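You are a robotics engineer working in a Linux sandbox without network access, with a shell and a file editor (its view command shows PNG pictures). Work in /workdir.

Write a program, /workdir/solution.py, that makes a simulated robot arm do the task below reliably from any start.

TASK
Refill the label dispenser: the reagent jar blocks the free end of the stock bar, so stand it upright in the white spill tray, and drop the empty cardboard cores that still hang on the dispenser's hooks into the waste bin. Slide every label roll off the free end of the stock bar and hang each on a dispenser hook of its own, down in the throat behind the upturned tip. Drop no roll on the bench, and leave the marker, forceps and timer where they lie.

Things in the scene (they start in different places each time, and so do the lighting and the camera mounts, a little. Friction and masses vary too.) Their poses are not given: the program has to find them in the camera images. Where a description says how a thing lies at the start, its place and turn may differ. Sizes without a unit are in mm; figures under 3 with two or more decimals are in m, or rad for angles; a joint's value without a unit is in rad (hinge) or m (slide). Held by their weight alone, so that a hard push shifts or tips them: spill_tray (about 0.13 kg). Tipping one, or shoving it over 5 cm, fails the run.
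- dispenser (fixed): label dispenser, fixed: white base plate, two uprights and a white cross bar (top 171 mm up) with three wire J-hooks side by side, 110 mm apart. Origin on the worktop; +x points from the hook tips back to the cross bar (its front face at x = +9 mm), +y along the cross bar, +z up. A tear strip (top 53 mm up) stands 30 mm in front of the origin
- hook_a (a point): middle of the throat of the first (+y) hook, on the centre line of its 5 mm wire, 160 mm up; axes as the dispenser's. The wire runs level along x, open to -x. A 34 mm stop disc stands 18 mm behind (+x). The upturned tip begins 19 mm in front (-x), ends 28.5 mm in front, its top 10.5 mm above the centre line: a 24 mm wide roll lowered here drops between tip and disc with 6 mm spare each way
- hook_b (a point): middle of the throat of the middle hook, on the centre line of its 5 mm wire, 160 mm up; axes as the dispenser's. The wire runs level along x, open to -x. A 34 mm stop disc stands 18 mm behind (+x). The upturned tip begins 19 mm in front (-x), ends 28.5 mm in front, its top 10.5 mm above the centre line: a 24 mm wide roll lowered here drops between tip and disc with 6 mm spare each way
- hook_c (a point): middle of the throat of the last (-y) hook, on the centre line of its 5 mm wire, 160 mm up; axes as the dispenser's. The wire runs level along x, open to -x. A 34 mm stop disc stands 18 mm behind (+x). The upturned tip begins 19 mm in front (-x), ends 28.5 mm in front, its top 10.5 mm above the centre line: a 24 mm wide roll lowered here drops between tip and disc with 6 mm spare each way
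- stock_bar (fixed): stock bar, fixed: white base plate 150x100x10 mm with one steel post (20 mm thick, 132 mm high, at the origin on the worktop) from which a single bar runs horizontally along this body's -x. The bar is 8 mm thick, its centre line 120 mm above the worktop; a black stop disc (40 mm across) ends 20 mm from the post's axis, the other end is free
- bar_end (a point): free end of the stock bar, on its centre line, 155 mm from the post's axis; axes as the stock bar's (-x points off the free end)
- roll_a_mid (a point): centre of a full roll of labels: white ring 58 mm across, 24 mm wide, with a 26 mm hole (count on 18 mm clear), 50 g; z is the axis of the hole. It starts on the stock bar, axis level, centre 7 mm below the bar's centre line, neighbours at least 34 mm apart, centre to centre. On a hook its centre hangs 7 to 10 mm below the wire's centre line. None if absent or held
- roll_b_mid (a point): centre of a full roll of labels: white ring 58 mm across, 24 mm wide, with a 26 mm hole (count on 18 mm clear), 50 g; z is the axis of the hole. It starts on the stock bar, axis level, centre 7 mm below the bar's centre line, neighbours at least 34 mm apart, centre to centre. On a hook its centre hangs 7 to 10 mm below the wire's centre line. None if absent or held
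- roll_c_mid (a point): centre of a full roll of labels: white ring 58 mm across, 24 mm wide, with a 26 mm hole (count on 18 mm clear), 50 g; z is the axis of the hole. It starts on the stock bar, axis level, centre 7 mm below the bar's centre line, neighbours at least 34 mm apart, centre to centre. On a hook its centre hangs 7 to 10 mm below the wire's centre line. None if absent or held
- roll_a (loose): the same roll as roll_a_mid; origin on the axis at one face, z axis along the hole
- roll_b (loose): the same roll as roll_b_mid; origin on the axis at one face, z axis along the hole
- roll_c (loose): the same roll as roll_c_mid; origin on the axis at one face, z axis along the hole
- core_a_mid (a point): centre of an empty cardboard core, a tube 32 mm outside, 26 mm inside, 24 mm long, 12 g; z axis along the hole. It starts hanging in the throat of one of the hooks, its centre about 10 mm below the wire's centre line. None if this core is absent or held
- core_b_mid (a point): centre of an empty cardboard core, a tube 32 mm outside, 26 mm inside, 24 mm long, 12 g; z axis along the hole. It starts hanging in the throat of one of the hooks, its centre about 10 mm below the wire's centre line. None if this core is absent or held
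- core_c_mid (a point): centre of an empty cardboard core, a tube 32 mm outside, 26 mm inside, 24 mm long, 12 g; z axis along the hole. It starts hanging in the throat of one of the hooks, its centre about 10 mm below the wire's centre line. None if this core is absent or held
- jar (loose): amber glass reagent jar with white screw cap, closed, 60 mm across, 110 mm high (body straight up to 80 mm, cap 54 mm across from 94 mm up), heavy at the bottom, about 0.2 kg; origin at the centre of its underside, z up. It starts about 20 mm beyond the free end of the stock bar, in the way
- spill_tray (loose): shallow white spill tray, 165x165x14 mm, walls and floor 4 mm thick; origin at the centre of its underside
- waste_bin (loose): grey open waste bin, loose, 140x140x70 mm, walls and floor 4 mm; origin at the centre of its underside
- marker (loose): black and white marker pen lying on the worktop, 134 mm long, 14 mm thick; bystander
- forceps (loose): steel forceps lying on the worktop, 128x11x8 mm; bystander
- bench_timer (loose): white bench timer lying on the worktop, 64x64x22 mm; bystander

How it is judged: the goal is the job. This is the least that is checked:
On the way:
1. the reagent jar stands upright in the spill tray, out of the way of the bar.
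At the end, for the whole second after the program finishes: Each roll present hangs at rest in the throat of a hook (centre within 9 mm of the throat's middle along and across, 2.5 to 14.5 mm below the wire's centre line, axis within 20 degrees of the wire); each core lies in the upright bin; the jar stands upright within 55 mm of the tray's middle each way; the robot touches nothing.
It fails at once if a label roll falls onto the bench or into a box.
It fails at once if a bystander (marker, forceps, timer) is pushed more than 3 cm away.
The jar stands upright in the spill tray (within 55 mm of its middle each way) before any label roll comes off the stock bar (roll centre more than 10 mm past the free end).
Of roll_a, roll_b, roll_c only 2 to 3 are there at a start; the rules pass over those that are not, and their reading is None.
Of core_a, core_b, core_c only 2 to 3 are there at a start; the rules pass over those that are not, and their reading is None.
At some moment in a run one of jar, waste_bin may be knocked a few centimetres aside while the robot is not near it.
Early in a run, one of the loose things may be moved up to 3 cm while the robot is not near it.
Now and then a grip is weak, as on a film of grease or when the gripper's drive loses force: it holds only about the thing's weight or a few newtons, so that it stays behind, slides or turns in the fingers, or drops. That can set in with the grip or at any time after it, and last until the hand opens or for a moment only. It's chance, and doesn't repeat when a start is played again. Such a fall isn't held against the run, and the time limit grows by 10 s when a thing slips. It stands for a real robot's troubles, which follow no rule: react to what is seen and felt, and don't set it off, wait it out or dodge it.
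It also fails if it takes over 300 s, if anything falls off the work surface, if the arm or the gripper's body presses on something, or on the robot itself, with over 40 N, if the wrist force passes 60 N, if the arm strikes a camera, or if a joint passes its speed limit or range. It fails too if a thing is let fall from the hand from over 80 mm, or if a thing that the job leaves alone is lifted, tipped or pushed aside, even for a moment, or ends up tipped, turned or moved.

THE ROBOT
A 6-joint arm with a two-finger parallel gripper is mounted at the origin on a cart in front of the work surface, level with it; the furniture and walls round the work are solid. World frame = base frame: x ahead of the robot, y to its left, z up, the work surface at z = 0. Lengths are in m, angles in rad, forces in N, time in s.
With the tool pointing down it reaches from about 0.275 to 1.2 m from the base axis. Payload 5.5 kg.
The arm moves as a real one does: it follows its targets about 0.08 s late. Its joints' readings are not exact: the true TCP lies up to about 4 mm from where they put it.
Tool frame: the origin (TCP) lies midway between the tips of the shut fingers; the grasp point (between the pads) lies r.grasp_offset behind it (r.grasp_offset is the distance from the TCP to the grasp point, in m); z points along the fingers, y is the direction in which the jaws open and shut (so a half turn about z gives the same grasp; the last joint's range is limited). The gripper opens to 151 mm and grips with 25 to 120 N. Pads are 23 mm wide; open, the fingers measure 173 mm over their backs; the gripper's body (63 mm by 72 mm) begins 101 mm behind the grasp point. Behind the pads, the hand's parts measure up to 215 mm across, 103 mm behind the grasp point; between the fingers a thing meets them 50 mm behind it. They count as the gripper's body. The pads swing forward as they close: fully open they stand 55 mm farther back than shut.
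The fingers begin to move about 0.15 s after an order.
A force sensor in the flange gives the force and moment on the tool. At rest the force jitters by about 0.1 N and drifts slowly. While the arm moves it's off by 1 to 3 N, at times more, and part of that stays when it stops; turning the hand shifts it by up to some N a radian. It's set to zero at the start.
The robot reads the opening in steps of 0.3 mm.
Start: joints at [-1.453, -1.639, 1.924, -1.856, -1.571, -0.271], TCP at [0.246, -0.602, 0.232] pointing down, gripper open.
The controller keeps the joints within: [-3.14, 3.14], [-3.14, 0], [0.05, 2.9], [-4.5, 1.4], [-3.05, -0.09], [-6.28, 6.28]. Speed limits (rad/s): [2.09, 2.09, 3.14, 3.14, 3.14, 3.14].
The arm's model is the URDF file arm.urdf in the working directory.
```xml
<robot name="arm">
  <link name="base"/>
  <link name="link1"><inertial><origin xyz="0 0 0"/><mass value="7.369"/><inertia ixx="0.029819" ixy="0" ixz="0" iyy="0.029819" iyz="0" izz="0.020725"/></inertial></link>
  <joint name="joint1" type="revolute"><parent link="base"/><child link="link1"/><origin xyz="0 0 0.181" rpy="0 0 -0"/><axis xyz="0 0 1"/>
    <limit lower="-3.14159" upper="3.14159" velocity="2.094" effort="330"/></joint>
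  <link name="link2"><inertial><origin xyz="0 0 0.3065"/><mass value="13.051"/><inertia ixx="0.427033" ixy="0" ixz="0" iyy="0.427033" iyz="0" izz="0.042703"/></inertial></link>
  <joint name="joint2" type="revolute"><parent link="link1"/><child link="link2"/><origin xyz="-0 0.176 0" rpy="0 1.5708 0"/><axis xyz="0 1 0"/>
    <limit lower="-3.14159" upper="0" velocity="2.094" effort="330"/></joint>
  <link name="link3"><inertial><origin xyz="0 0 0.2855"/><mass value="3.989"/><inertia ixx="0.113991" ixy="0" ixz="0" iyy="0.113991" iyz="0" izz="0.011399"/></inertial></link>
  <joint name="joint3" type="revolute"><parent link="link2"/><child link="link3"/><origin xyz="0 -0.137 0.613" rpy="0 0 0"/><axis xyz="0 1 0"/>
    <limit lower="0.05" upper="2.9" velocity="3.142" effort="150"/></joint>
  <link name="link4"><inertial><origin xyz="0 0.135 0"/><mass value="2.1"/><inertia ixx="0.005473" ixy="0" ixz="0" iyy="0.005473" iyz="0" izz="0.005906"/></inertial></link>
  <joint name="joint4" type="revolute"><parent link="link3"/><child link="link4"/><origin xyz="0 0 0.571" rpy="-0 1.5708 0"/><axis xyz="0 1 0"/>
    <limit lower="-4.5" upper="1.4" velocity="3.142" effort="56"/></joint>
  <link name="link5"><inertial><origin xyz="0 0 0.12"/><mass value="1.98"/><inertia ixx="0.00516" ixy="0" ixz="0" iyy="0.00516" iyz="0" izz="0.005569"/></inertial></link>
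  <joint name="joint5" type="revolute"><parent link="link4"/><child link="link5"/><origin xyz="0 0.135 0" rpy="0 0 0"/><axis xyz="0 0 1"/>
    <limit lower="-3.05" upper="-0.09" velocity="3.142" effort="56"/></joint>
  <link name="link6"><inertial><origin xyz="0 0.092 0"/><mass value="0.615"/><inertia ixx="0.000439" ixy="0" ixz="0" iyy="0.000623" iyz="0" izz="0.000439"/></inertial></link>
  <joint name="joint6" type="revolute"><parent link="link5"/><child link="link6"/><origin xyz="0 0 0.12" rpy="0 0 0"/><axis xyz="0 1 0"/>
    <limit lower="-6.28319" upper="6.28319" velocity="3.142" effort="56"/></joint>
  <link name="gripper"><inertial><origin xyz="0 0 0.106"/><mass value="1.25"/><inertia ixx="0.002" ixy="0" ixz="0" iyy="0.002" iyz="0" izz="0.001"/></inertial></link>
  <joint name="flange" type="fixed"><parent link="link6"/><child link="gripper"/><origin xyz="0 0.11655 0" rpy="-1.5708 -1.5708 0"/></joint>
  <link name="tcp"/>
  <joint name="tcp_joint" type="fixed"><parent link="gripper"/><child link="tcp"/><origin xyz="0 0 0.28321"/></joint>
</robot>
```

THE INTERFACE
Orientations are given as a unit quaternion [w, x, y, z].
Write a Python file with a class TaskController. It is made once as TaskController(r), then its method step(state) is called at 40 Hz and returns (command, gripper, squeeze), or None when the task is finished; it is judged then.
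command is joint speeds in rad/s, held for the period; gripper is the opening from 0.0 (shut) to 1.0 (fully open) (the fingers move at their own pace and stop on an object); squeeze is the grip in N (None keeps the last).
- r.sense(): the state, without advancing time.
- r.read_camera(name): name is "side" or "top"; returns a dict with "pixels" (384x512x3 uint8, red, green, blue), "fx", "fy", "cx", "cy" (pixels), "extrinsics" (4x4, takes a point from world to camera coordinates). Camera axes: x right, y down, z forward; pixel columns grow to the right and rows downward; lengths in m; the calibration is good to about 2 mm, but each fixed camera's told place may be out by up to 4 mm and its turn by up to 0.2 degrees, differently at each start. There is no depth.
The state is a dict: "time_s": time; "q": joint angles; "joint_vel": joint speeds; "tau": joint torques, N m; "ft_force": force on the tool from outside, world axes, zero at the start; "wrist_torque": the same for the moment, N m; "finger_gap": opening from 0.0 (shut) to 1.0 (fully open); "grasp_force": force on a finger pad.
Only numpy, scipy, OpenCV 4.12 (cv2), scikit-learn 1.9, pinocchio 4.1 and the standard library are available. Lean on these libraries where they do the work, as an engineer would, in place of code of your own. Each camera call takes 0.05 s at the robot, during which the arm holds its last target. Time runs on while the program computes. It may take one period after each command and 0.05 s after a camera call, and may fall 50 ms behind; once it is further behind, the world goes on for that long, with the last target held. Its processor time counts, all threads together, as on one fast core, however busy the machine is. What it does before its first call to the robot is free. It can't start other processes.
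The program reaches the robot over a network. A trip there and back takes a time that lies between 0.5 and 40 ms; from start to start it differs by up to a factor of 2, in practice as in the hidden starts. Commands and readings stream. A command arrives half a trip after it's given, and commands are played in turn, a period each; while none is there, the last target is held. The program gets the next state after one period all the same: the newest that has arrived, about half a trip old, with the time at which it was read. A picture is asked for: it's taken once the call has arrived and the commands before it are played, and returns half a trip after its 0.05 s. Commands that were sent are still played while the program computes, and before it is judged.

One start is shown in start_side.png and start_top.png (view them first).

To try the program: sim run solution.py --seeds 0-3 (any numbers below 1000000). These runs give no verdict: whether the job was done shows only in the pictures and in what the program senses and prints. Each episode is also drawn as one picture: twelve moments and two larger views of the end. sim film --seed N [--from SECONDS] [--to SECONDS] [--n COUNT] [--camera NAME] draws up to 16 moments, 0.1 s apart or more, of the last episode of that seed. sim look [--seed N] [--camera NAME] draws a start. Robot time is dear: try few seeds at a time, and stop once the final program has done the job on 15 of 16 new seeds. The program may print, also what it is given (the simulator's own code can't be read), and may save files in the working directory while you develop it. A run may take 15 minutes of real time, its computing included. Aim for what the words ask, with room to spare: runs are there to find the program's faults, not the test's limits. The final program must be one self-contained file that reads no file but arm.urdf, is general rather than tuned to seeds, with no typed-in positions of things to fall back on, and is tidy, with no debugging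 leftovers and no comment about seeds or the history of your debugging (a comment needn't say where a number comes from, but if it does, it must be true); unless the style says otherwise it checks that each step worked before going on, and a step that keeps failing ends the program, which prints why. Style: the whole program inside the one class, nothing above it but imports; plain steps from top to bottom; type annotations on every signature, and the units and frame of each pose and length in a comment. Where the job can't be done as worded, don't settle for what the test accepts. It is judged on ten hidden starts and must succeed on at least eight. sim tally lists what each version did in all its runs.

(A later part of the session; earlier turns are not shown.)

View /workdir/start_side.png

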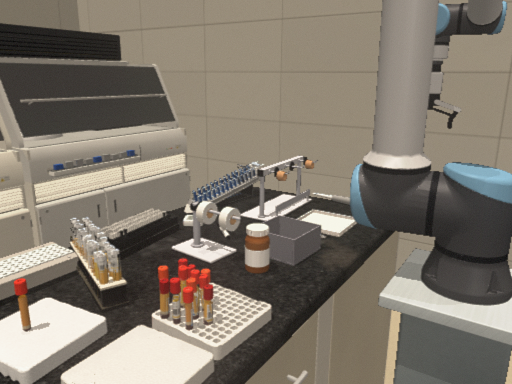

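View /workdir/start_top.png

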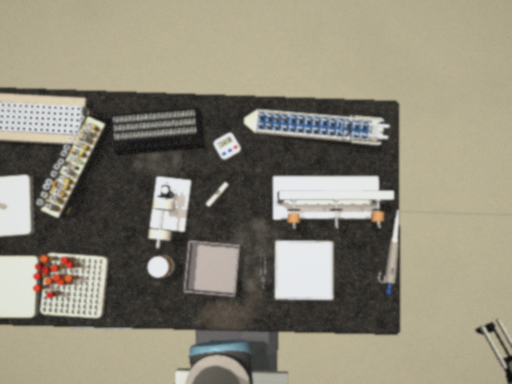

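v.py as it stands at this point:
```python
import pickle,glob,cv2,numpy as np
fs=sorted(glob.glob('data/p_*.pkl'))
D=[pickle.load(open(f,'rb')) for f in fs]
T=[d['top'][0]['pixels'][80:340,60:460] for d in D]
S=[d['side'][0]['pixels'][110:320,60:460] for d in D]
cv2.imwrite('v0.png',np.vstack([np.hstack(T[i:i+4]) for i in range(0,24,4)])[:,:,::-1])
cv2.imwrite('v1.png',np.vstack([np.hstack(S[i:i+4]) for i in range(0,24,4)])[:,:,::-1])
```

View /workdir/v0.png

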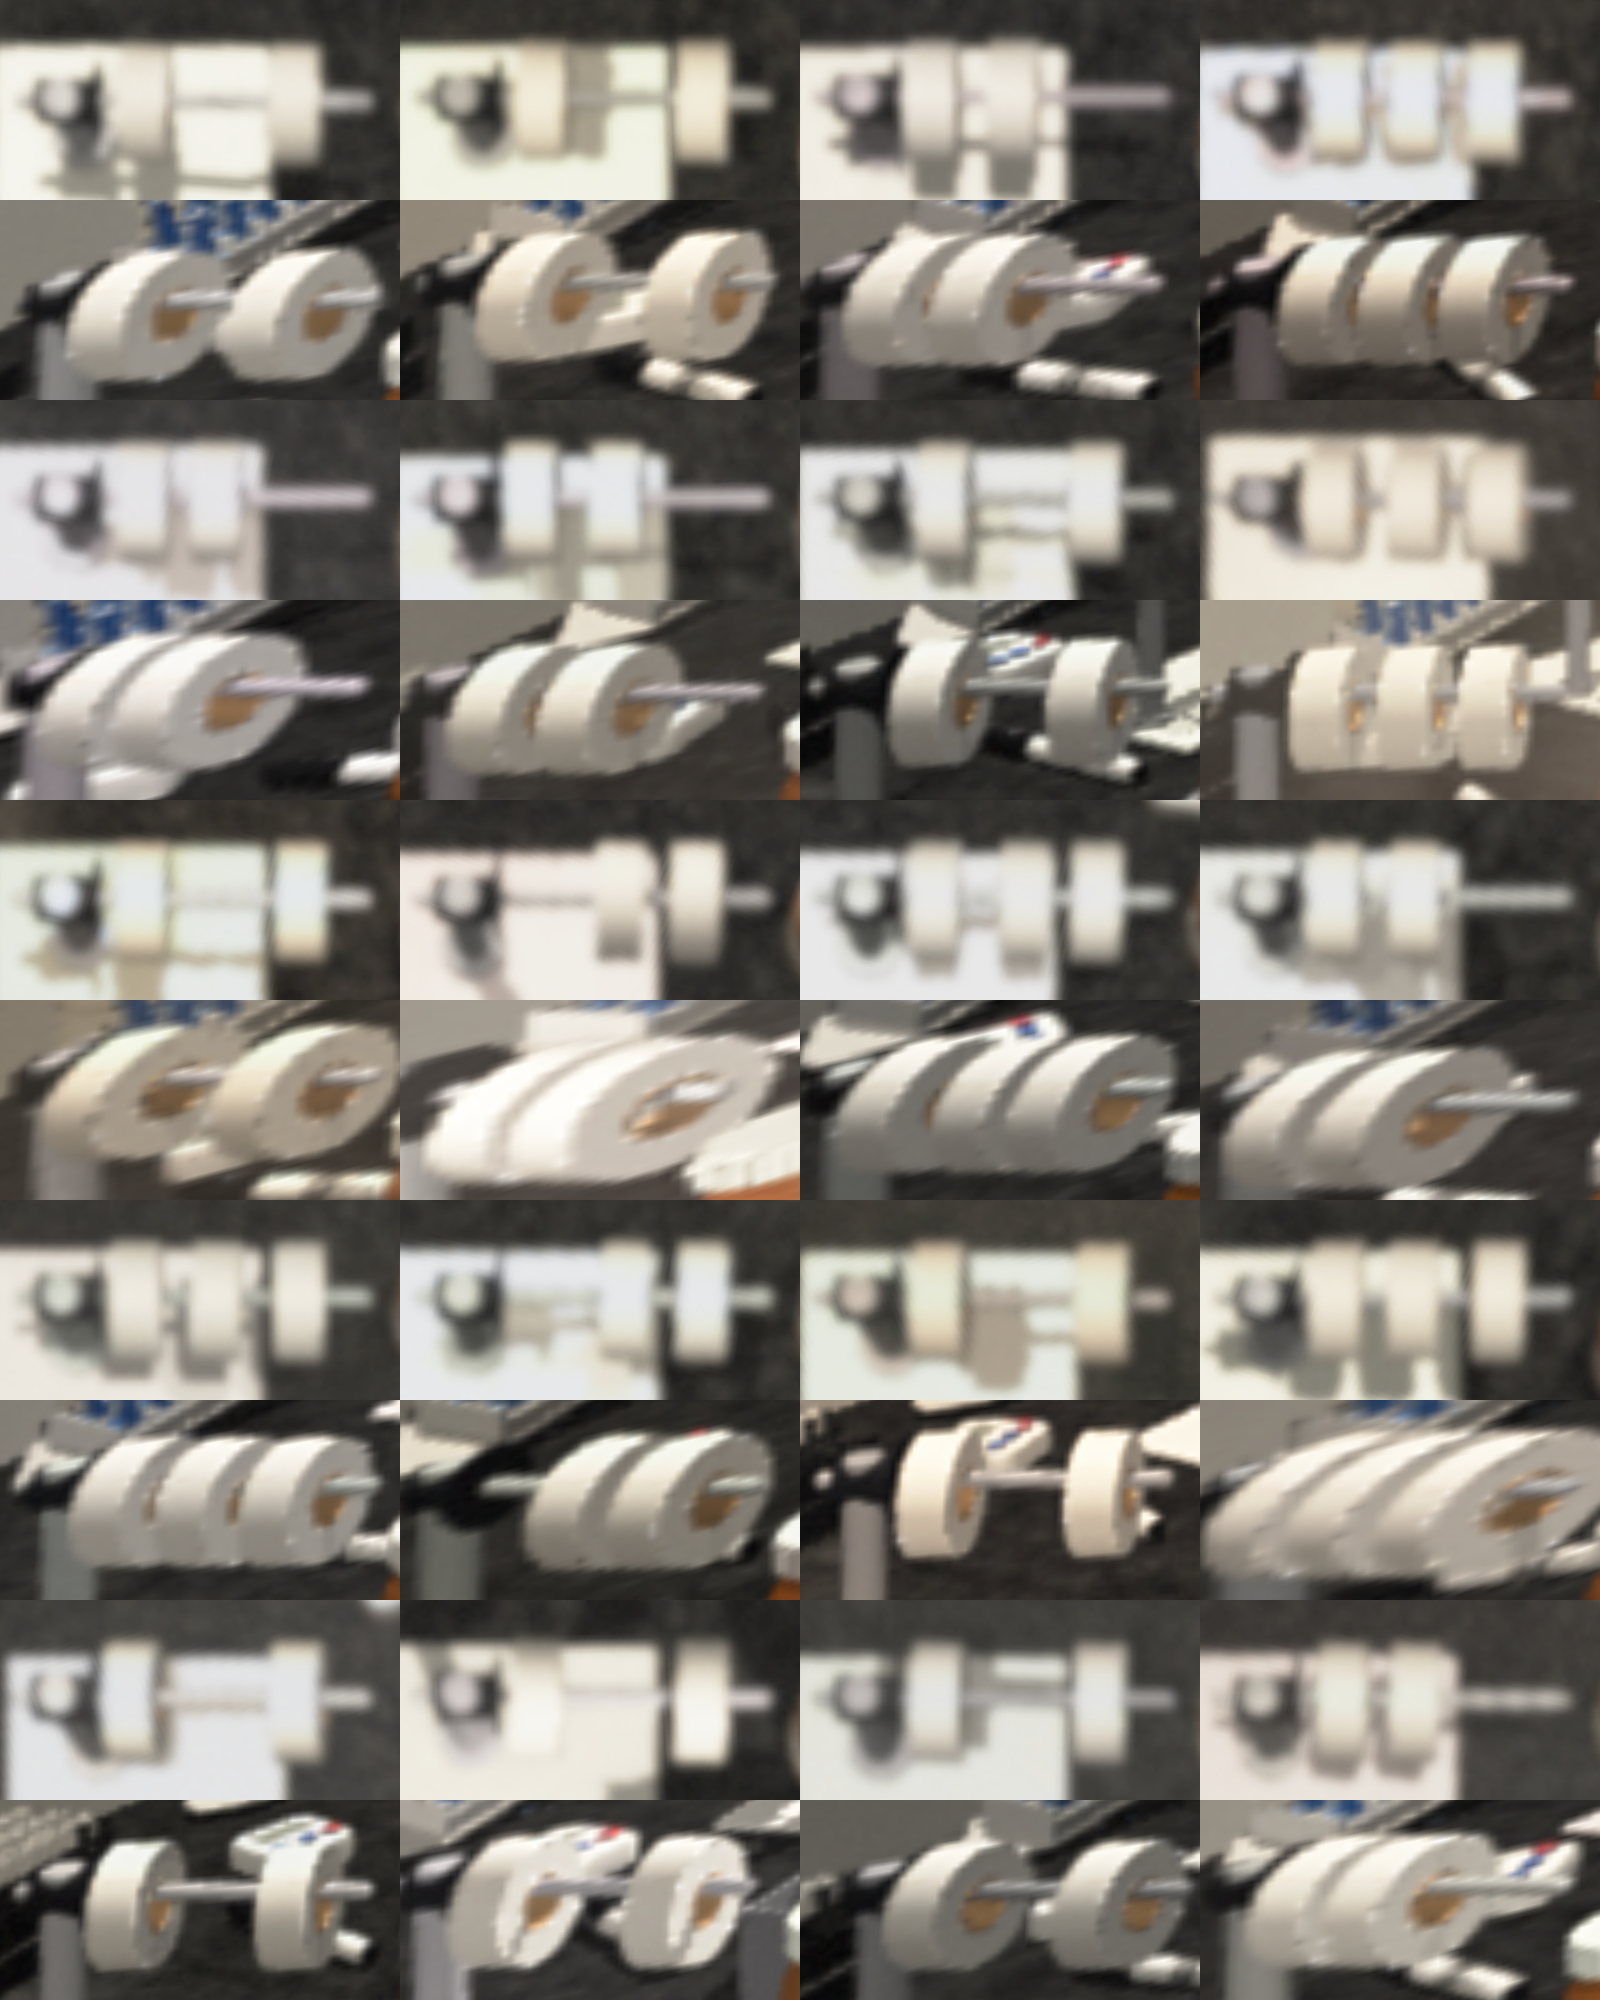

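```bash
cd /workdir; cat > solution.py <<'E'
from collections.abc import Generator

import cv2
import numpy as np
import pinocchio as pin
from scipy.optimize import minimize


class TaskController:
    Steps = Generator[np.ndarray, None, object]
    DT = 0.025
    X, Y, Z = np.eye(3)
    OPEN = 0.151
    LINK = 0.080
    PAD = 0.023
    TRAVEL_Z = 0.25
    THROAT_X = -0.037
    HOOK_Y = (0.110, 0.0, -0.110)

    def __init__(self, r: object) -> None:
        self.r = r
        self.model = pin.buildModelFromUrdf("arm.urdf")
        self.data = self.model.createData()
        self.tcp_id = self.model.getFrameId("tcp")
        self.state = r.sense()
        self.target = np.array(self.state["q"])
        self.gap = self.OPEN
        self.squeeze = 40.0
        self.shift = np.zeros(3)
        home = self.tcp(self.target)
        home.translation[2] = self.TRAVEL_Z
        self.home = self.solve(home)
        self.steps = self.run()

    def step(self, state: dict) -> tuple | None:
        self.state = state
        try:
            speed = next(self.steps)
        except StopIteration:
            return None
        except RuntimeError as problem:
            self.say(f"stopped: {problem}")
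            return None
        return speed, self.gap / self.OPEN, self.squeeze

    def say(self, text: str) -> None:
        print(f"{self.state['time_s']:6.1f} s  {text}")

    def run(self) -> Steps:
        self.take_pictures()
        self.find_fixtures()
        yield from self.feel_dispenser()
        yield from self.look()
        jar = self.find_jar()
        tray = self.find_tray()
        bin_ = self.find_bin(tray)
        self.say(f"jar {jar}")
        yaw = self.yaw(self.stock)
        g = self.grasp(jar + self.shift + 0.075 * self.Z, yaw, 0.06)
        self.gap = 0.095
        yield from self.travel(g)
        yield from self.move(g)
        yield from self.grip(60.0)
        yield from self.move(self.moved(g, 0.095 * self.Z))
        g = self.grasp(tray.translation + self.shift + 0.079 * self.Z, yaw, 0.06)
        yield from self.move(self.moved(g, 0.091 * self.Z))
        yield from self.move(self.moved(g, 0.008 * self.Z))
        yield from self.touch(-self.Z, 0.016, 0.0)
        yield from self.fingers(0.09)
        yield from self.rise()
        yield from self.feel_stock()
        yield from self.look()
        yaw = self.yaw(self.dispenser)
        for n, y in enumerate(self.HOOK_Y):
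            if not self.core_on_hook(y):
                continue
            bin_ = self.find_bin(tray)
            g = self.grasp(self.dispenser_felt.act(np.array([self.THROAT_X - 0.002, y, 0.1495])), yaw, 0.032)
            self.gap = 0.052
            yield from self.travel(g)
            yield from self.move(g)
            yield from self.grip(30.0)
            g = self.moved(g, 0.0145 * self.Z)
            yield from self.move(g)
            yield from self.move(self.moved(g, -0.055 * self.dispenser.rotation[:, 0]), 0.08)
            g = self.grasp(bin_.act(np.array([0.03 * (n - 1), 0, 0.06])) + self.shift, self.yaw(bin_), 0.032)
            yield from self.move(self.moved(g, 0.104 * self.Z))
            yield from self.move(g)
            yield from self.fingers(0.045)
            yield from self.look()
        for y in self.HOOK_Y:
            x = self.outermost_roll()
            if x is None:
                break
            g = self.grasp(self.stock_felt.act(np.array([x, 0, 0.113])), self.yaw(self.stock), 0.058)
            self.gap = 0.080
            yield from self.travel(g)
            yield from self.move(g)
            yield from self.grip(40.0)
            self.snap("gripped")
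            g = self.moved(g, 0.007 * self.Z)
            yield from self.move(g)
            g = self.moved(g, (-0.185 - x) * self.stock.rotation[:, 0])
            yield from self.move(g, 0.08)
            yield from self.move(self.moved(g, 0.044 * self.Z))
            g = self.grasp(self.dispenser_felt.act(np.array([self.THROAT_X, y, 0.164])), yaw, 0.058)
            yield from self.move(self.moved(g, -0.11 * self.dispenser.rotation[:, 0]))
            yield from self.move(self.moved(g, -0.055 * self.dispenser.rotation[:, 0]))
            yield from self.wait(0.2)
            self.snap("front")
            yield from self.move(g, 0.04)
            yield from self.move(self.moved(g, -0.0105 * self.Z))
            yield from self.fingers(0.08)
            yield from self.look()

    def snap(self, tag: str) -> None:
        self.take_pictures()

    def feel_dispenser(self) -> Steps:
        felt, yaw = self.dispenser.copy(), self.yaw(self.dispenser)
        x, y = felt.rotation[:, 0], felt.rotation[:, 1]
        self.gap = 0.0
        start = self.pose(felt.act(np.array([0.009 - self.PAD / 2 - 0.014, 0.055, 0.155])), yaw)
        yield from self.travel(start)
        yield from self.move(start)
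        hit = yield from self.touch(x, 0.03)
        felt.translation += x * (0.009 - self.PAD / 2 - felt.actInv(hit)[0]) * -1
        yield from self.move(self.moved(self.tcp(self.target), 0.025 * self.Z))
        yield from self.move(self.pose(felt.act(np.array([0.020, 0.055, 0.179])), yaw))
        hit = yield from self.touch(-self.Z, 0.016)
        felt.translation[2] = hit[2] - 0.171
        yield from self.move(self.moved(self.tcp(self.target), 0.015 * self.Z))
        self.gap = 0.028
        tip = felt.act(np.array([self.THROAT_X - 0.033, 0.0, 0.152]))
        yield from self.move(self.pose(tip + 0.038 * self.Z, yaw))
        yield from self.move(self.pose(tip, yaw))
        left = yield from self.touch(y, 0.025)
        right = yield from self.touch(-y, 0.03)
        felt.translation += y * felt.actInv((left + right) / 2)[1]
        self.say(f"span {(left - right) @ y}")
        self.dispenser_felt = felt
        self.shift = felt.translation - self.dispenser.translation
        self.say(f"dispenser shift {np.round(self.shift * 1000, 1)}")

    def feel_stock(self) -> Steps:
        felt, yaw = self.moved(self.stock, self.shift), self.yaw(self.stock)
        x, y = felt.rotation[:, 0], felt.rotation[:, 1]
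        self.gap = 0.028
        start = self.pose(felt.act(np.array([-0.155, 0.0, 0.105])), yaw)
        yield from self.travel(start)
        yield from self.move(start)
        left = yield from self.touch(y, 0.025)
        right = yield from self.touch(-y, 0.03)
        self.say(f"span {(left - right) @ y}")
        felt.translation += y * felt.actInv((left + right) / 2)[1]
        yield from self.move(self.pose(felt.act(np.array([-0.155 - self.PAD / 2 - 0.010, 0.0, 0.105])), yaw))
        yield from self.fingers(0.0)
        hit = yield from self.touch(x, 0.02)
        felt.translation += x * (felt.actInv(hit)[0] + 0.155 + self.PAD / 2)
        yield from self.move(self.moved(self.tcp(self.target), 0.026 * self.Z))
        yield from self.move(self.pose(felt.act(np.array([-0.155, 0.0, 0.131])), yaw))
        hit = yield from self.touch(-self.Z, 0.016)
        felt.translation[2] = hit[2] - 0.124
        self.stock_felt = felt
        self.say(f"stock shift {np.round((felt.translation - self.stock.translation) * 1000, 1)}")

    # ---- motion
    def tcp(self, q: np.ndarray) -> pin.SE3:
        pin.framesForwardKinematics(self.model, self.data, np.asarray(q))
        return self.data.oMf[self.tcp_id].copy()

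    def solve(self, goal: pin.SE3) -> np.ndarray:
        q = self.target.copy()
        for _ in range(100):
            error = pin.log6(self.tcp(q).actInv(goal)).vector
            if np.abs(error).max() < 1e-6:
                return q
            change = np.linalg.solve(pin.computeFrameJacobian(self.model, self.data, q, self.tcp_id), error)
            q += change / max(1.0, np.abs(change).max() / 0.2)
        raise RuntimeError("out of reach")

    def pose(self, point: np.ndarray, yaw: float) -> pin.SE3:
        return pin.SE3(pin.rpy.rpyToMatrix(np.pi, 0.0, yaw), point)

    def grasp(self, point: np.ndarray, yaw: float, width: float) -> pin.SE3:
        behind = self.r.grasp_offset + self.LINK - np.sqrt(self.LINK ** 2 - width ** 2 / 4)
        return self.pose(point - behind * self.Z, yaw)

    def moved(self, pose: pin.SE3, by: np.ndarray) -> pin.SE3:
        return pin.SE3(pose.rotation, pose.translation + by)

    def yaw(self, frame: pin.SE3) -> float:
        return float(np.arctan2(frame.rotation[1, 0], frame.rotation[0, 0]))

    def command(self, q: np.ndarray) -> np.ndarray:
        speed = (q - self.target) / self.DT
        self.target = q
        return speed

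    def wait(self, seconds: float) -> Steps:
        for _ in range(round(seconds / self.DT)):
            yield np.zeros(6)

    def ramp(self, seconds: float) -> np.ndarray:
        t = np.linspace(0, 1, int(np.ceil(seconds / self.DT)) + 1)[1:]
        return t ** 3 * (10 - 15 * t + 6 * t * t)

    def move(self, goal: pin.SE3, speed: float = 0.3) -> Steps:
        start = self.tcp(self.target)
        line = goal.translation - start.translation
        turn = pin.log3(start.rotation.T @ goal.rotation)
        length = np.linalg.norm(line)
        for s in self.ramp(max(0.3, length / speed, 2.2 * np.sqrt(length), np.linalg.norm(turn))):
            yield self.command(self.solve(pin.SE3(start.rotation @ pin.exp3(s * turn), start.translation + s * line)))

    def swing(self, goal: np.ndarray) -> Steps:
        start = self.target
        for s in self.ramp(max(0.6, (2.6 * np.abs(goal - start) / self.model.velocityLimit).max(), 1.2 * np.sqrt(np.abs(goal - start).max()))):
            yield self.command(start + s * (goal - start))

    def rise(self) -> Steps:
        here = self.tcp(self.target)
        if here.translation[2] < self.TRAVEL_Z - 0.001:
            yield from self.move(self.moved(here, (self.TRAVEL_Z - here.translation[2]) * self.Z))

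    def travel(self, goal: pin.SE3) -> Steps:
        yield from self.rise()
        yield from self.swing(self.solve(self.moved(goal, (self.TRAVEL_Z - goal.translation[2]) * self.Z)))

    def look(self) -> Steps:
        yield from self.rise()
        yield from self.swing(self.home)
        self.take_pictures()

    def touch(self, direction: np.ndarray, reach: float, back: float = 0.004) -> Steps:
        yield from self.wait(0.25)
        start, zero = self.tcp(self.target), self.state["ft_force"]
        for distance in np.arange(0, reach, 0.008 * self.DT):
            yield self.command(self.solve(self.moved(start, distance * direction)))
            if (zero - self.state["ft_force"]) @ direction > 4.0:
                hit = self.tcp(self.state["q"]).translation
                yield from self.move(pin.SE3(start.rotation, hit - back * direction))
                return hit
        raise RuntimeError("felt nothing")

    def fingers(self, gap: float) -> Steps:
        self.gap = gap
        yield from self.wait(0.3)
        for _ in range(20):
            before = self.state["finger_gap"]
            yield from self.wait(0.1)
            if abs(self.state["finger_gap"] - before) < 0.003:
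                break

    def grip(self, squeeze: float) -> Steps:
        self.squeeze = squeeze
        yield from self.fingers(0.0)
        self.say(f"grip {self.state['finger_gap'] * 151:.1f} {self.state['grasp_force']:.1f}")

    # ---- vision
    def take_pictures(self) -> None:
        self.top, self.side = (self.prepare(self.r.read_camera(name)) for name in ("top", "side"))

    def prepare(self, camera: dict) -> dict:
        rgb = camera["pixels"].astype(np.float32)
        fine = cv2.GaussianBlur(cv2.resize(rgb, None, fx=2, fy=2, interpolation=cv2.INTER_CUBIC), (0, 0), 1.0)
        gx, gy = cv2.Sobel(fine, -1, 1, 0, scale=0.25), cv2.Sobel(fine, -1, 0, 1, scale=0.25)
        mean = np.full((1, 3), 1 / 3)
        tensor = cv2.merge([cv2.transform(a * b, mean) for a, b in ((gx, gx), (gx, gy), (gy, gy))])
        return {**camera, "rgb": rgb, "tensor": tensor, "log": np.log(cv2.transform(rgb, mean) + 10)}

    def project(self, camera: dict, points: np.ndarray) -> np.ndarray:
        p = points @ camera["extrinsics"][:3, :3].T + camera["extrinsics"][:3, 3]
        return p[..., :2] / p[..., 2:] * [camera["fx"], camera["fy"]] + [camera["cx"], camera["cy"]]

    def sample(self, image: np.ndarray, pixels: np.ndarray) -> np.ndarray:
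        return cv2.remap(image, pixels.astype(np.float32), None, cv2.INTER_LINEAR, borderMode=cv2.BORDER_REPLICATE)

    def frame(self, x: float, y: float, yaw: float) -> pin.SE3:
        return pin.SE3(pin.rpy.rpyToMatrix(0.0, 0.0, yaw), np.array([x, y, 0.0]))

    def placed(self, frame: pin.SE3, points: np.ndarray) -> np.ndarray:
        return points @ frame.rotation.T + frame.translation

    def grid(self, xs: object, ys: object, zs: object) -> np.ndarray:
        return np.stack(np.meshgrid(xs, ys, zs, indexing="ij"), -1).reshape(-1, 3).astype(float)

    def rings(self, radius: float, *stations: float) -> np.ndarray:
        a = np.linspace(0, 2 * np.pi, 32, endpoint=False)
        return np.vstack([np.c_[np.full_like(a, x), radius * np.cos(a), radius * np.sin(a)] for x in stations])

    def outline(self, camera: dict, parts: list) -> tuple:
        pixels, normals = [], []
        for part in parts:
            hull = cv2.convexHull(self.project(camera, part).astype(np.float32))[:, 0].astype(float)
            sides = np.roll(hull, -1, 0) - hull
            lengths = np.linalg.norm(sides, axis=1)
            ends = np.cumsum(lengths)
            at = np.arange(0.5, ends[-1], 1.0)
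            i = np.searchsorted(ends, at)
            along = sides[i] / lengths[i, None]
            pixels.append(hull[i] + along * (at - ends[i] + lengths[i])[:, None])
            normals.append(along[:, ::-1] * [1, -1])
        return np.vstack(pixels), np.vstack(normals)

    def match(self, camera: dict, parts: list, slides: np.ndarray = np.zeros((1, 2))) -> np.ndarray:
        pixels, n = self.outline(camera, parts)
        t = self.sample(camera["tensor"], (pixels + slides[:, None]) * 2 + 0.5)
        across = np.maximum(t[..., 0] * n[:, 0] ** 2 + 2 * t[..., 1] * n[:, 0] * n[:, 1] + t[..., 2] * n[:, 1] ** 2, 0)
        along = np.maximum(t[..., 0] + t[..., 2] - across, 0)
        return (np.maximum(np.sqrt(across) - np.sqrt(along), 0) / (np.sqrt(across) + 20)).mean(1)

    def fit(self, frame: pin.SE3, parts: list) -> pin.SE3:
        def misfit(p: np.ndarray) -> float:
            trial = frame * self.frame(*p)
            return -self.match(self.top, [self.placed(trial, part) for part in parts])[0]
        simplex = np.vstack([np.zeros(3), np.diag([0.002, 0.002, 0.02])])
        best = minimize(misfit, np.zeros(3), method="Nelder-Mead", options={"initial_simplex": simplex, "xatol": 2e-4, "fatol": 1e-3})
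        return frame * self.frame(*best.x)

    def plan_view(self, yaw: float, height: float) -> tuple:
        cell = 0.003
        u, v = np.meshgrid(np.arange(-0.55, 0.55, cell), np.arange(-0.55, 0.55, cell), indexing="ij")
        eye = np.linalg.inv(self.top["extrinsics"])[:3, 3]
        points = self.placed(self.frame(eye[0], eye[1], yaw), np.dstack([u, v, np.full_like(u, height)]))
        view = self.sample(self.top["log"], self.project(self.top, points))
        gu, gv = cv2.Sobel(view, -1, 0, 1, scale=0.125), cv2.Sobel(view, -1, 1, 0, scale=0.125)
        size = cv2.magnitude(gu, gv) + 0.05
        return points, gu / size, gv / size

    def find_box(self, name: str, corners: np.ndarray, taken: list) -> pin.SE3:
        low, high = corners.min(0), corners.max(0)
        nu, nv = np.rint((high - low)[:2] / 2 / 0.003).astype(int)
        best = (0.0, None)
        for yaw in np.radians(np.arange(-45, 45, 3.0)):
            points, gu, gv = self.plan_view(yaw, high[2])
            gu, gv = cv2.blur(gu, (2 * nv - 3, 1)), cv2.blur(gv, (1, 2 * nu - 3))
            sides = [np.roll(gu, nu, 0), -np.roll(gu, -nu, 0), np.roll(gv, nv, 1), -np.roll(gv, -nv, 1)]
            score = np.prod(np.maximum(sides, 0), 0)
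            for other in taken:
                score[np.hypot(points[..., 0] - other[0], points[..., 1] - other[1]) < 0.09] = 0
            i = np.unravel_index(score.argmax(), score.shape)
            if score[i] > best[0]:
                best = (score[i], self.frame(*points[i][:2], yaw) * self.frame(*-(low + high)[:2] / 2, 0.0))
        self.quality = best[0] ** 0.25
        if best[0] ** 0.25 < 0.3:
            raise RuntimeError(f"cannot see the {name}")
        return self.fit(best[1], [corners])

    def align_side(self, frame: pin.SE3, parts: list) -> np.ndarray:
        slides = self.grid(np.arange(-7, 7.1, 0.25), np.arange(-7, 7.1, 0.25), 0)[:, :2]
        return slides[self.match(self.side, [self.placed(frame, p) for p in parts], slides).argmax()]

    def find_fixtures(self) -> None:
        plate = self.grid((-0.029, 0.096), (-0.155, 0.155), (0, 0.008))
        self.dispenser = self.find_box("dispenser", plate, [])
        self.q1 = self.quality
        beam = self.grid((0.009, 0.031), (-0.15, 0.15), (0.149, 0.171))
        self.dispenser_slide = self.align_side(self.dispenser, [plate, beam])
        plate = self.grid((-0.100, 0.050), (-0.05, 0.05), (0, 0.010))
        self.stock = self.find_box("stock bar", plate, [self.dispenser.translation])
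        post = self.rings(0.010, 0.02, 0.11)[:, ::-1]
        self.stock_slide = self.align_side(self.stock, [plate, post])

    def find_tray(self) -> pin.SE3:
        return self.find_box("spill tray", self.grid((-0.0825, 0.0825), (-0.0825, 0.0825), (0, 0.014)), [self.dispenser.translation, self.stock.translation])

    def find_bin(self, tray: pin.SE3) -> pin.SE3:
        return self.find_box("waste bin", self.grid((-0.07, 0.07), (-0.07, 0.07), 0.07), [self.dispenser.translation, self.stock.translation, tray.translation])

    def find_jar(self) -> np.ndarray:
        points, gu, gv = self.plan_view(0.0, 0.110)
        u, v = np.mgrid[-12:13, -12:13]
        radius = np.hypot(u, v) + 1e-9
        ring = np.maximum(1 - np.abs(radius - 9), 0)
        score = -(cv2.filter2D(gu, -1, ring * u / radius) + cv2.filter2D(gv, -1, ring * v / radius)) / ring.sum()
        i = np.unravel_index(score.argmax(), score.shape)
        self.quality = score[i]
        return self.fit(self.frame(*points[i][:2], 0.0), [self.rings(0.027, 0.110)[:, ::-1]]).translation

    def brown(self, camera: dict, points: np.ndarray) -> np.ndarray:
        rgb = self.sample(camera["rgb"], self.project(camera, points)[None])[0]
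        return (rgb[:, 0] - rgb[:, 2]) / (rgb[:, 0] + 20)

    def core_on_hook(self, y: float) -> bool:
        patch = self.grid(self.THROAT_X + np.linspace(-0.008, 0.008, 5), y + np.linspace(-0.008, 0.008, 5), 0.16)
        self.quality = np.median(self.brown(self.top, self.placed(self.dispenser, patch)))
        return self.quality > 0.25

    def roll_scores(self) -> tuple:
        xs = np.arange(-0.160, -0.030, 0.0005)
        top, side = [], []
        for x in xs:
            at = np.array([x, 0, 0.113])
            body, face, hole = (self.placed(self.stock, p + at) for p in (self.rings(0.029, -0.012, 0.012), self.rings(0.029, -0.012), self.rings(0.0155, -0.012)))
            top.append(self.match(self.top, [body])[0])
            side.append(self.match(self.side, [body, face, hole], self.stock_slide[None])[0])
        return xs, np.array(top), np.array(side)

    def outermost_roll(self) -> float | None:
        from scipy.signal import find_peaks
        xs, top, side = self.roll_scores()
        peaks, _ = find_peaks(top + side, height=0.45, distance=56)
        self.say(f"rolls {xs[peaks]} {top[peaks].round(2)} {side[peaks].round(2)}")
        return xs[peaks[0]] if len(peaks) else None
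E
cat > off.py <<'E'
import pickle,glob,numpy as np,time,cv2
from solution import TaskController as T
from scipy.signal import find_peaks
np.set_printoptions(linewidth=200,suppress=True,precision=3)
class R:
    grasp_offset=.018
    def __init__(s,d): s.d=d
    def sense(s): return dict(q=np.array([-1.453,-1.639,1.924,-1.856,-1.571,-.271]),time_s=0)
    def read_camera(s,n): return s.d[n][0]
if __name__=='__main__':
  for i,f in enumerate(sorted(glob.glob('data/p_*.pkl'))):
    c=T(R(pickle.load(open(f,'rb'))));t=time.process_time();c.take_pictures();c.find_fixtures();q=[c.q1,c.quality]
    tr=c.find_tray();q+=[c.quality];b=c.find_bin(tr);q+=[c.quality];j=c.find_jar();q+=[c.quality]
    F=lambda p:np.r_[p.translation[:2]*1e3,np.degrees(c.yaw(p))].round(0)
    co=[]
    for y in c.HOOK_Y: c.core_on_hook(y);co.append(c.quality)
    xs,a,s=c.roll_scores();p,_=find_peaks(a+s,height=.25,distance=56)
    print(i,F(c.dispenser),F(c.stock),F(tr),F(b),j[:2],np.round(q,2),c.dispenser_slide,c.stock_slide,np.round(co,2),round(time.process_time()-t,1))
    print('      ',xs[p]*1e3,a[p],s[p],[(int(a[max(k-12,0):k+12].argmax()-12),int(s[max(k-12,0):k+12].argmax()-12)) for k in p])
E
python off.py; python -c "
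from off import *
c=T(R(None));print(c.tcp(c.target)); print(c.solve(c.pose(np.array([.55,-.2,.25]),0)),c.solve(c.pose(np.array([.45,.3,.25]),0)))"
```

```text
0 [ 646. -264.  -16.] [668. 219.  -3.] [ 435. -245.   -4.] [456.  81.  -1.] [0.466 0.24 ] [0.78 0.76 0.88 0.74 0.86] [0.75 2.  ] [1. 2.] [0.46 0.07 0.46] 1.4
       [-117.5  -89.5  -43. ] [0.352 0.174 0.256] [0.442 0.111 0.315] [(3, -1), (-1, -10), (11, -1)]
1 [ 611. -277.   10.] [642. 243.   1.] [426.  60.  -1.] [ 454. -223.   -3.] [0.439 0.227] [0.78 0.85 0.88 0.74 0.86] [ 0.5 -1. ] [ 1.25 -1.5 ] [0.48 0.48 0.48] 1.4
       [-121.5  -89.5  -39.5] [0.486 0.345 0.391] [0.456 0.11  0.292] [(0, -1), (2, -11), (4, -6)]
2 [ 596. -253.    0.] [640. 249.  -1.] [416.  82.   6.] [ 373. -306.   -3.] [0.439 0.241] [0.75 0.86 0.88 0.77 0.87] [-0.25 -1.5 ] [-1.   -1.25] [0.4  0.41 0.41] 1.5
       [-115.  -77.  -36.] [0.2   0.194 0.346] [0.136 0.346 0.254] [(1, 0), (7, -1), (7, -2)]
3 [ 580. -201.  -14.] [481. -11.  -4.] [ 376. -223.    2.] [374. 425.  -3.] [0.432 0.291] [0.77 0.79 0.88 0.5  0.87] [-0.75  1.5 ] [-7.  7.] [0.08 0.45 0.46] 1.4
       [-94.] [0.178] [0.095] [(1, -1)]
4 [ 615. -296.   -8.] [616. 276.   6.] [ 409. -313.    5.] [451.   8.  -6.] [0.41  0.263] [0.73 0.63 0.88 0.75 0.86] [-0.25 -0.5 ] [ 0.  -0.5] [0.45 0.45 0.45] 1.4
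       [-118.   -75.5  -41.5] [0.4   0.271 0.314] [0.328 0.171 0.228] [(3, -2), (2, -9), (11, -7)]
5 [ 619. -301.   -6.] [651. 185. -12.] [ 360. -241.    4.] [429.  12.  -0.] [0.45  0.218] [0.72 0.84 0.86 0.7  0.85] [ 0.   -0.25] [ 0.   -0.75] [0.4  0.39 0.39] 1.4
       [-77.5 -37.5] [0.225 0.335] [0.422 0.193] [(2, -4), (1, -9)]
6 [ 589. -128.  -14.] [647. 291.   0.] [401. 135.  -2.] [ 392. -281.    1.] [0.446 0.288] [0.77 0.83 0.88 0.74 0.87] [-1.25  0.5 ] [-0.5   0.25] [0.04 0.44 0.44] 1.4
       [-77.5 -36.5] [0.242 0.357] [0.271 0.28 ] [(3, -6), (6, -4)]
7 [571. -72. -10.] [600. 304.  16.] [433.  83.   1.] [ 409. -323.    7.] [0.405 0.246] [0.77 0.7  0.88 0.69 0.87] [ 0.   -0.75] [-0.25 -0.25] [0.44 0.44 0.44] 1.4
       [-118.  -71.  -43.] [0.367 0.162 0.304] [0.276 0.198 0.354] [(2, -1), (10, 3), (10, 0)]
8 [ 674. -218.  -12.] [660. 265.  23.] [463. -49.   6.] [ 480. -283.    6.] [0.469 0.193] [0.77 0.68 0.87 0.75 0.85] [-0.25  0.75] [-0.5   0.75] [0.07 0.42 0.43] 1.4
       [-119.   -79.5  -38. ] [0.343 0.279 0.416] [0.373 0.288 0.327] [(7, -1), (2, 0), (2, -1)]
9 [ 616. -204.    6.] [672. 198. -15.] [422.  33.  -2.] [ 436. -228.    2.] [0.472 0.248] [0.78 0.85 0.87 0.77 0.87] [ 0.75 -1.75] [ 1.25 -2.25] [0.5  0.06 0.5 ] 1.4
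       [-121.   -89.   -37.5] [0.471 0.268 0.325] [0.429 0.099 0.182] [(1, -3), (0, -12), (3, -11)]
10 [ 630. -152.  -15.] [661. 232. -20.] [464. -10.   4.] [ 436. -266.    1.] [0.473 0.303] [0.8  0.86 0.88 0.64 0.87] [-3.25 -1.25] [-4.   -1.75] [0.06 0.44 0.44] 1.4
       [-118.  -84.  -34.] [0.485 0.304 0.184] [0.402 0.251 0.13 ] [(1, -2), (-3, -2), (1, -10)]
11 [ 578. -214.  -11.] [597. 267. -10.] [ 368. -220.   -1.] [428. 106.  -4.] [0.399 0.308] [0.78 0.86 0.89 0.72 0.86] [-0.25 -0.75] [ 0.  -0.5] [0.43 0.02 0.43] 1.3
       [-119.   -83.5  -37. ] [0.488 0.325 0.291] [0.365 0.231 0.257] [(2, -3), (1, -2), (2, -6)]
12 [ 621. -285.    5.] [636. 238. -14.] [ 386. -258.    4.] [486.  90.   3.] [0.436 0.284] [0.74 0.85 0.88 0.76 0.87] [0.25 2.  ] [0.25 2.5 ] [0.44 0.45 0.45] 1.3
       [-110.   -78.5  -35. ] [0.155 0.198 0.351] [0.129 0.343 0.192] [(-2, 8), (5, -5), (1, -12)]
13 [ 623. -281.   -9.] [618. 242.  -1.] [ 393. -309.   -1.] [429.  21.   1.] [0.416 0.255] [0.73 0.84 0.86 0.7  0.86] [0.75 0.  ] [1.75 0.  ] [0.4  0.39 0.4 ] 1.3
       [-120.  -79.  -37.] [0.499 0.265 0.367] [0.391 0.281 0.251] [(0, -1), (4, -1), (1, -4)]
14 [ 590. -190.    8.] [ 408. -263.   -3.] [423.  86.   0.] [367. 427.  -3.] [0.395 0.24 ] [0.76 0.74 0.89 0.43 0.83] [-0.25 -0.5 ] [-5.25  0.  ] [0.43 0.07 0.43] 1.3
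       [-74.5] [0.364] [0.067] [(0, 11)]
15 [ 586. -258.   -6.] [604. 250. -10.] [ 361. -230.    7.] [411. 112.  -3.] [0.401 0.29 ] [0.75 0.86 0.88 0.73 0.86] [-1. -1.] [-1. -1.] [0.45 0.45 0.45] 1.3
       [-121.5  -84.   -34. ] [0.516 0.293 0.24 ] [0.397 0.333 0.097] [(1, -4), (1, -2), (-1, -12)]
16 [ 577. -154.   -6.] [588. 326.  21.] [424. -30.  -6.] [ 381. -266.   -4.] [0.403 0.242] [0.75 0.71 0.86 0.64 0.86] [ 1. -2.] [ 0.75 -1.5 ] [0.41 0.42 0.43] 1.4
       [-121.  -40.] [0.368 0.381] [0.421 0.452] [(1, 0), (9, 1)]
17 [ 628. -274.  -13.] [663. 214. -20.] [478.  78.  -7.] [ 365. -325.    2.] [0.468 0.274] [0.77 0.84 0.89 0.72 0.86] [0.75 0.  ] [ 0.5 -0.5] [0.44 0.43 0.44] 1.4
       [-119.5  -77.   -36. ] [0.507 0.258 0.354] [0.266 0.235 0.195] [(1, -7), (2, -7), (1, -12)]
18 [ 577. -239.  -15.] [621. 347.  18.] [425. 105.   5.] [ 374. -224.    6.] [0.424 0.293] [0.77 0.69 0.86 0.75 0.85] [0.5  0.25] [1.   0.25] [0.42 0.42 0.01] 1.4
       [-118.   -36.5] [0.309 0.437] [0.285 0.413] [(2, -2), (1, -1)]
19 [ 578. -239.   -2.] [579. 247.   1.] [ 380. -326.    4.] [409. 103.  -6.] [0.377 0.239] [0.71 0.86 0.83 0.72 0.85] [-2.   -1.25] [-2.75 -1.25] [0.41 0.37 0.36] 1.3
       [-120.5  -86.   -38. ] [0.521 0.284 0.202] [0.471 0.102 0.378] [(1, 0), (1, -12), (6, -2)]
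20 [ 605. -142.  -13.] [644. 294.   0.] [ 398. -284.    2.] [433.  89.  -2.] [0.442 0.297] [0.76 0.79 0.88 0.59 0.86] [3.25 0.5 ] [4.25 1.  ] [0.39 0.4  0.03] 1.4
       [-119.5  -90.5  -37. ] [0.457 0.113 0.437] [0.332 0.143 0.294] [(-1, 1), (-9, -9), (3, -4)]
21 [ 598. -196.  -14.] [616. 257. -10.] [433. 106.   2.] [ 393. -202.    6.] [0.416 0.3  ] [0.76 0.84 0.86 0.76 0.86] [ 0.5 -0.5] [ 0.   -0.75] [0.42 0.43 0.43] 1.4
       [-78.  -42.5] [0.243 0.27 ] [0.333 0.251] [(2, -3), (3, -5)]
22 [ 601. -217.    2.] [631. 331.  26.] [410.  91.   4.] [ 389. -275.    6.] [0.446 0.24 ] [0.75 0.7  0.87 0.72 0.86] [-0.25  0.25] [0.5 0. ] [0.45 0.45 0.45] 1.4
       [-119.   -78.   -40.5] [0.323 0.32  0.369] [0.358 0.347 0.39 ] [(11, -1), (11, -1), (-1, 0)]
23 [ 570. -127.  -13.] [603. 308.   5.] [ 379. -251.   -2.] [454.  59.   3.] [0.401 0.286] [0.77 0.82 0.88 0.75 0.87] [0.   0.75] [0.25 0.5 ] [0.1  0.45 0.46] 1.3
       [-78.5 -40. ] [0.24  0.317] [0.479 0.323] [(6, -2), (8, -7)]
  R =
    0.379078    -0.925365 -0.000182588
   -0.925365    -0.379078 -0.000220295
 0.000134638  0.000252469           -1
  p =  0.246314 -0.601491  0.232296

[-0.651 -1.762  1.997 -1.806 -1.571 -0.651] [ 0.26  -1.845  2.059 -1.785 -1.571  0.26 ]
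```

```bash
cd /workdir; python - <<'E'
s=open('solution.py').read()
s=s.replace('''self.stock = self.find_box("stock bar", plate, [self.dispenser.translation])''','''self.tray = self.find_box("spill tray", self.grid((-0.0825, 0.0825), (-0.0825, 0.0825), (0, 0.014)), [self.dispenser.translation])
        self.bin = self.find_box("waste bin", self.grid((-0.07, 0.07), (-0.07, 0.07), 0.07), [self.dispenser.translation, self.tray.translation])
        self.stock = self.find_box("stock bar", plate, [self.dispenser.translation, self.tray.translation, self.bin.translation])''')
open('solution.py','w').write(s)
E
cat > o2.py <<'E'
from off import *
ims=[]
for i,f in enumerate(sorted(glob.glob('data/p_*.pkl'))):
    c=T(R(pickle.load(open(f,'rb'))));c.take_pictures();c.find_fixtures()
    xs,a,s=c.roll_scores();p,_=find_peaks(a+s,height=.45,distance=56); x=xs[p[0]]; print(i,x,c.stock.translation,c.bin.translation)
    at=np.array([x,0,.113]);row=[]
    for cam,sl,w in((c.top,0,16),(c.side,c.stock_slide,24)):
        ce=np.rint(c.project(cam,c.stock.act(at))).astype(int);k=288//(2*w)
        im=cv2.resize(cam['pixels'][ce[1]-w:ce[1]+w,ce[0]-w:ce[0]+w],None,fx=k,fy=k,interpolation=cv2.INTER_CUBIC)
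        px,_=c.outline(cam,[c.placed(c.stock,q+at) for q in(c.rings(.029,-.012,.012),c.rings(.029,-.012),c.rings(.0155,-.012))])
        for u in (px+sl-ce+w+.5)*k: cv2.circle(im,tuple(u.astype(int)),1,(0,0,255),-1)
        row.append(im)
    ims.append(np.hstack(row))
cv2.imwrite('v0.png',np.vstack([np.hstack(ims[i:i+3]) for i in range(0,18,3)])[:,:,::-1])
E
python o2.py
```

View /workdir/v0.png

```text
0 -0.11749999999999997 [0.668 0.219 0.   ] [0.456 0.081 0.   ]
1 -0.12149999999999997 [0.642 0.243 0.   ] [ 0.454 -0.223  0.   ]
2 -0.07699999999999993 [0.64  0.249 0.   ] [ 0.373 -0.306  0.   ]
3 -0.11949999999999997 [0.632 0.341 0.   ] [0.459 0.013 0.   ]
4 -0.11799999999999997 [0.616 0.276 0.   ] [0.451 0.008 0.   ]
5 -0.07749999999999993 [0.651 0.185 0.   ] [0.429 0.012 0.   ]
6 -0.07749999999999993 [0.647 0.291 0.   ] [ 0.392 -0.281  0.   ]
7 -0.11799999999999997 [0.6   0.304 0.   ] [ 0.409 -0.323  0.   ]
8 -0.11899999999999997 [0.66  0.265 0.   ] [ 0.48  -0.283  0.   ]
9 -0.12099999999999997 [0.672 0.198 0.   ] [ 0.436 -0.228  0.   ]
10 -0.11799999999999997 [0.661 0.232 0.   ] [ 0.436 -0.266  0.   ]
11 -0.11899999999999997 [0.597 0.267 0.   ] [0.428 0.106 0.   ]
12 -0.07849999999999993 [0.636 0.238 0.   ] [0.486 0.09  0.   ]
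13 -0.11999999999999997 [0.618 0.242 0.   ] [0.429 0.021 0.   ]
14 -0.11749999999999997 [0.597 0.267 0.   ] [ 0.387 -0.273  0.   ]
15 -0.12149999999999997 [0.604 0.25  0.   ] [0.411 0.112 0.   ]
16 -0.12099999999999997 [0.588 0.326 0.   ] [ 0.381 -0.266  0.   ]
17 -0.11949999999999997 [0.663 0.214 0.   ] [ 0.365 -0.325  0.   ]
18 -0.11799999999999997 [0.621 0.347 0.   ] [ 0.374 -0.224  0.   ]
19 -0.12049999999999997 [0.579 0.247 0.   ] [0.409 0.103 0.   ]
20 -0.11949999999999997 [0.644 0.294 0.   ] [0.433 0.089 0.   ]
21 -0.07799999999999993 [0.616 0.257 0.   ] [ 0.393 -0.202  0.   ]
22 -0.11899999999999997 [0.631 0.331 0.   ] [ 0.389 -0.275  0.   ]
23 -0.07849999999999993 [0.603 0.308 0.   ] [0.454 0.059 0.   ]
```

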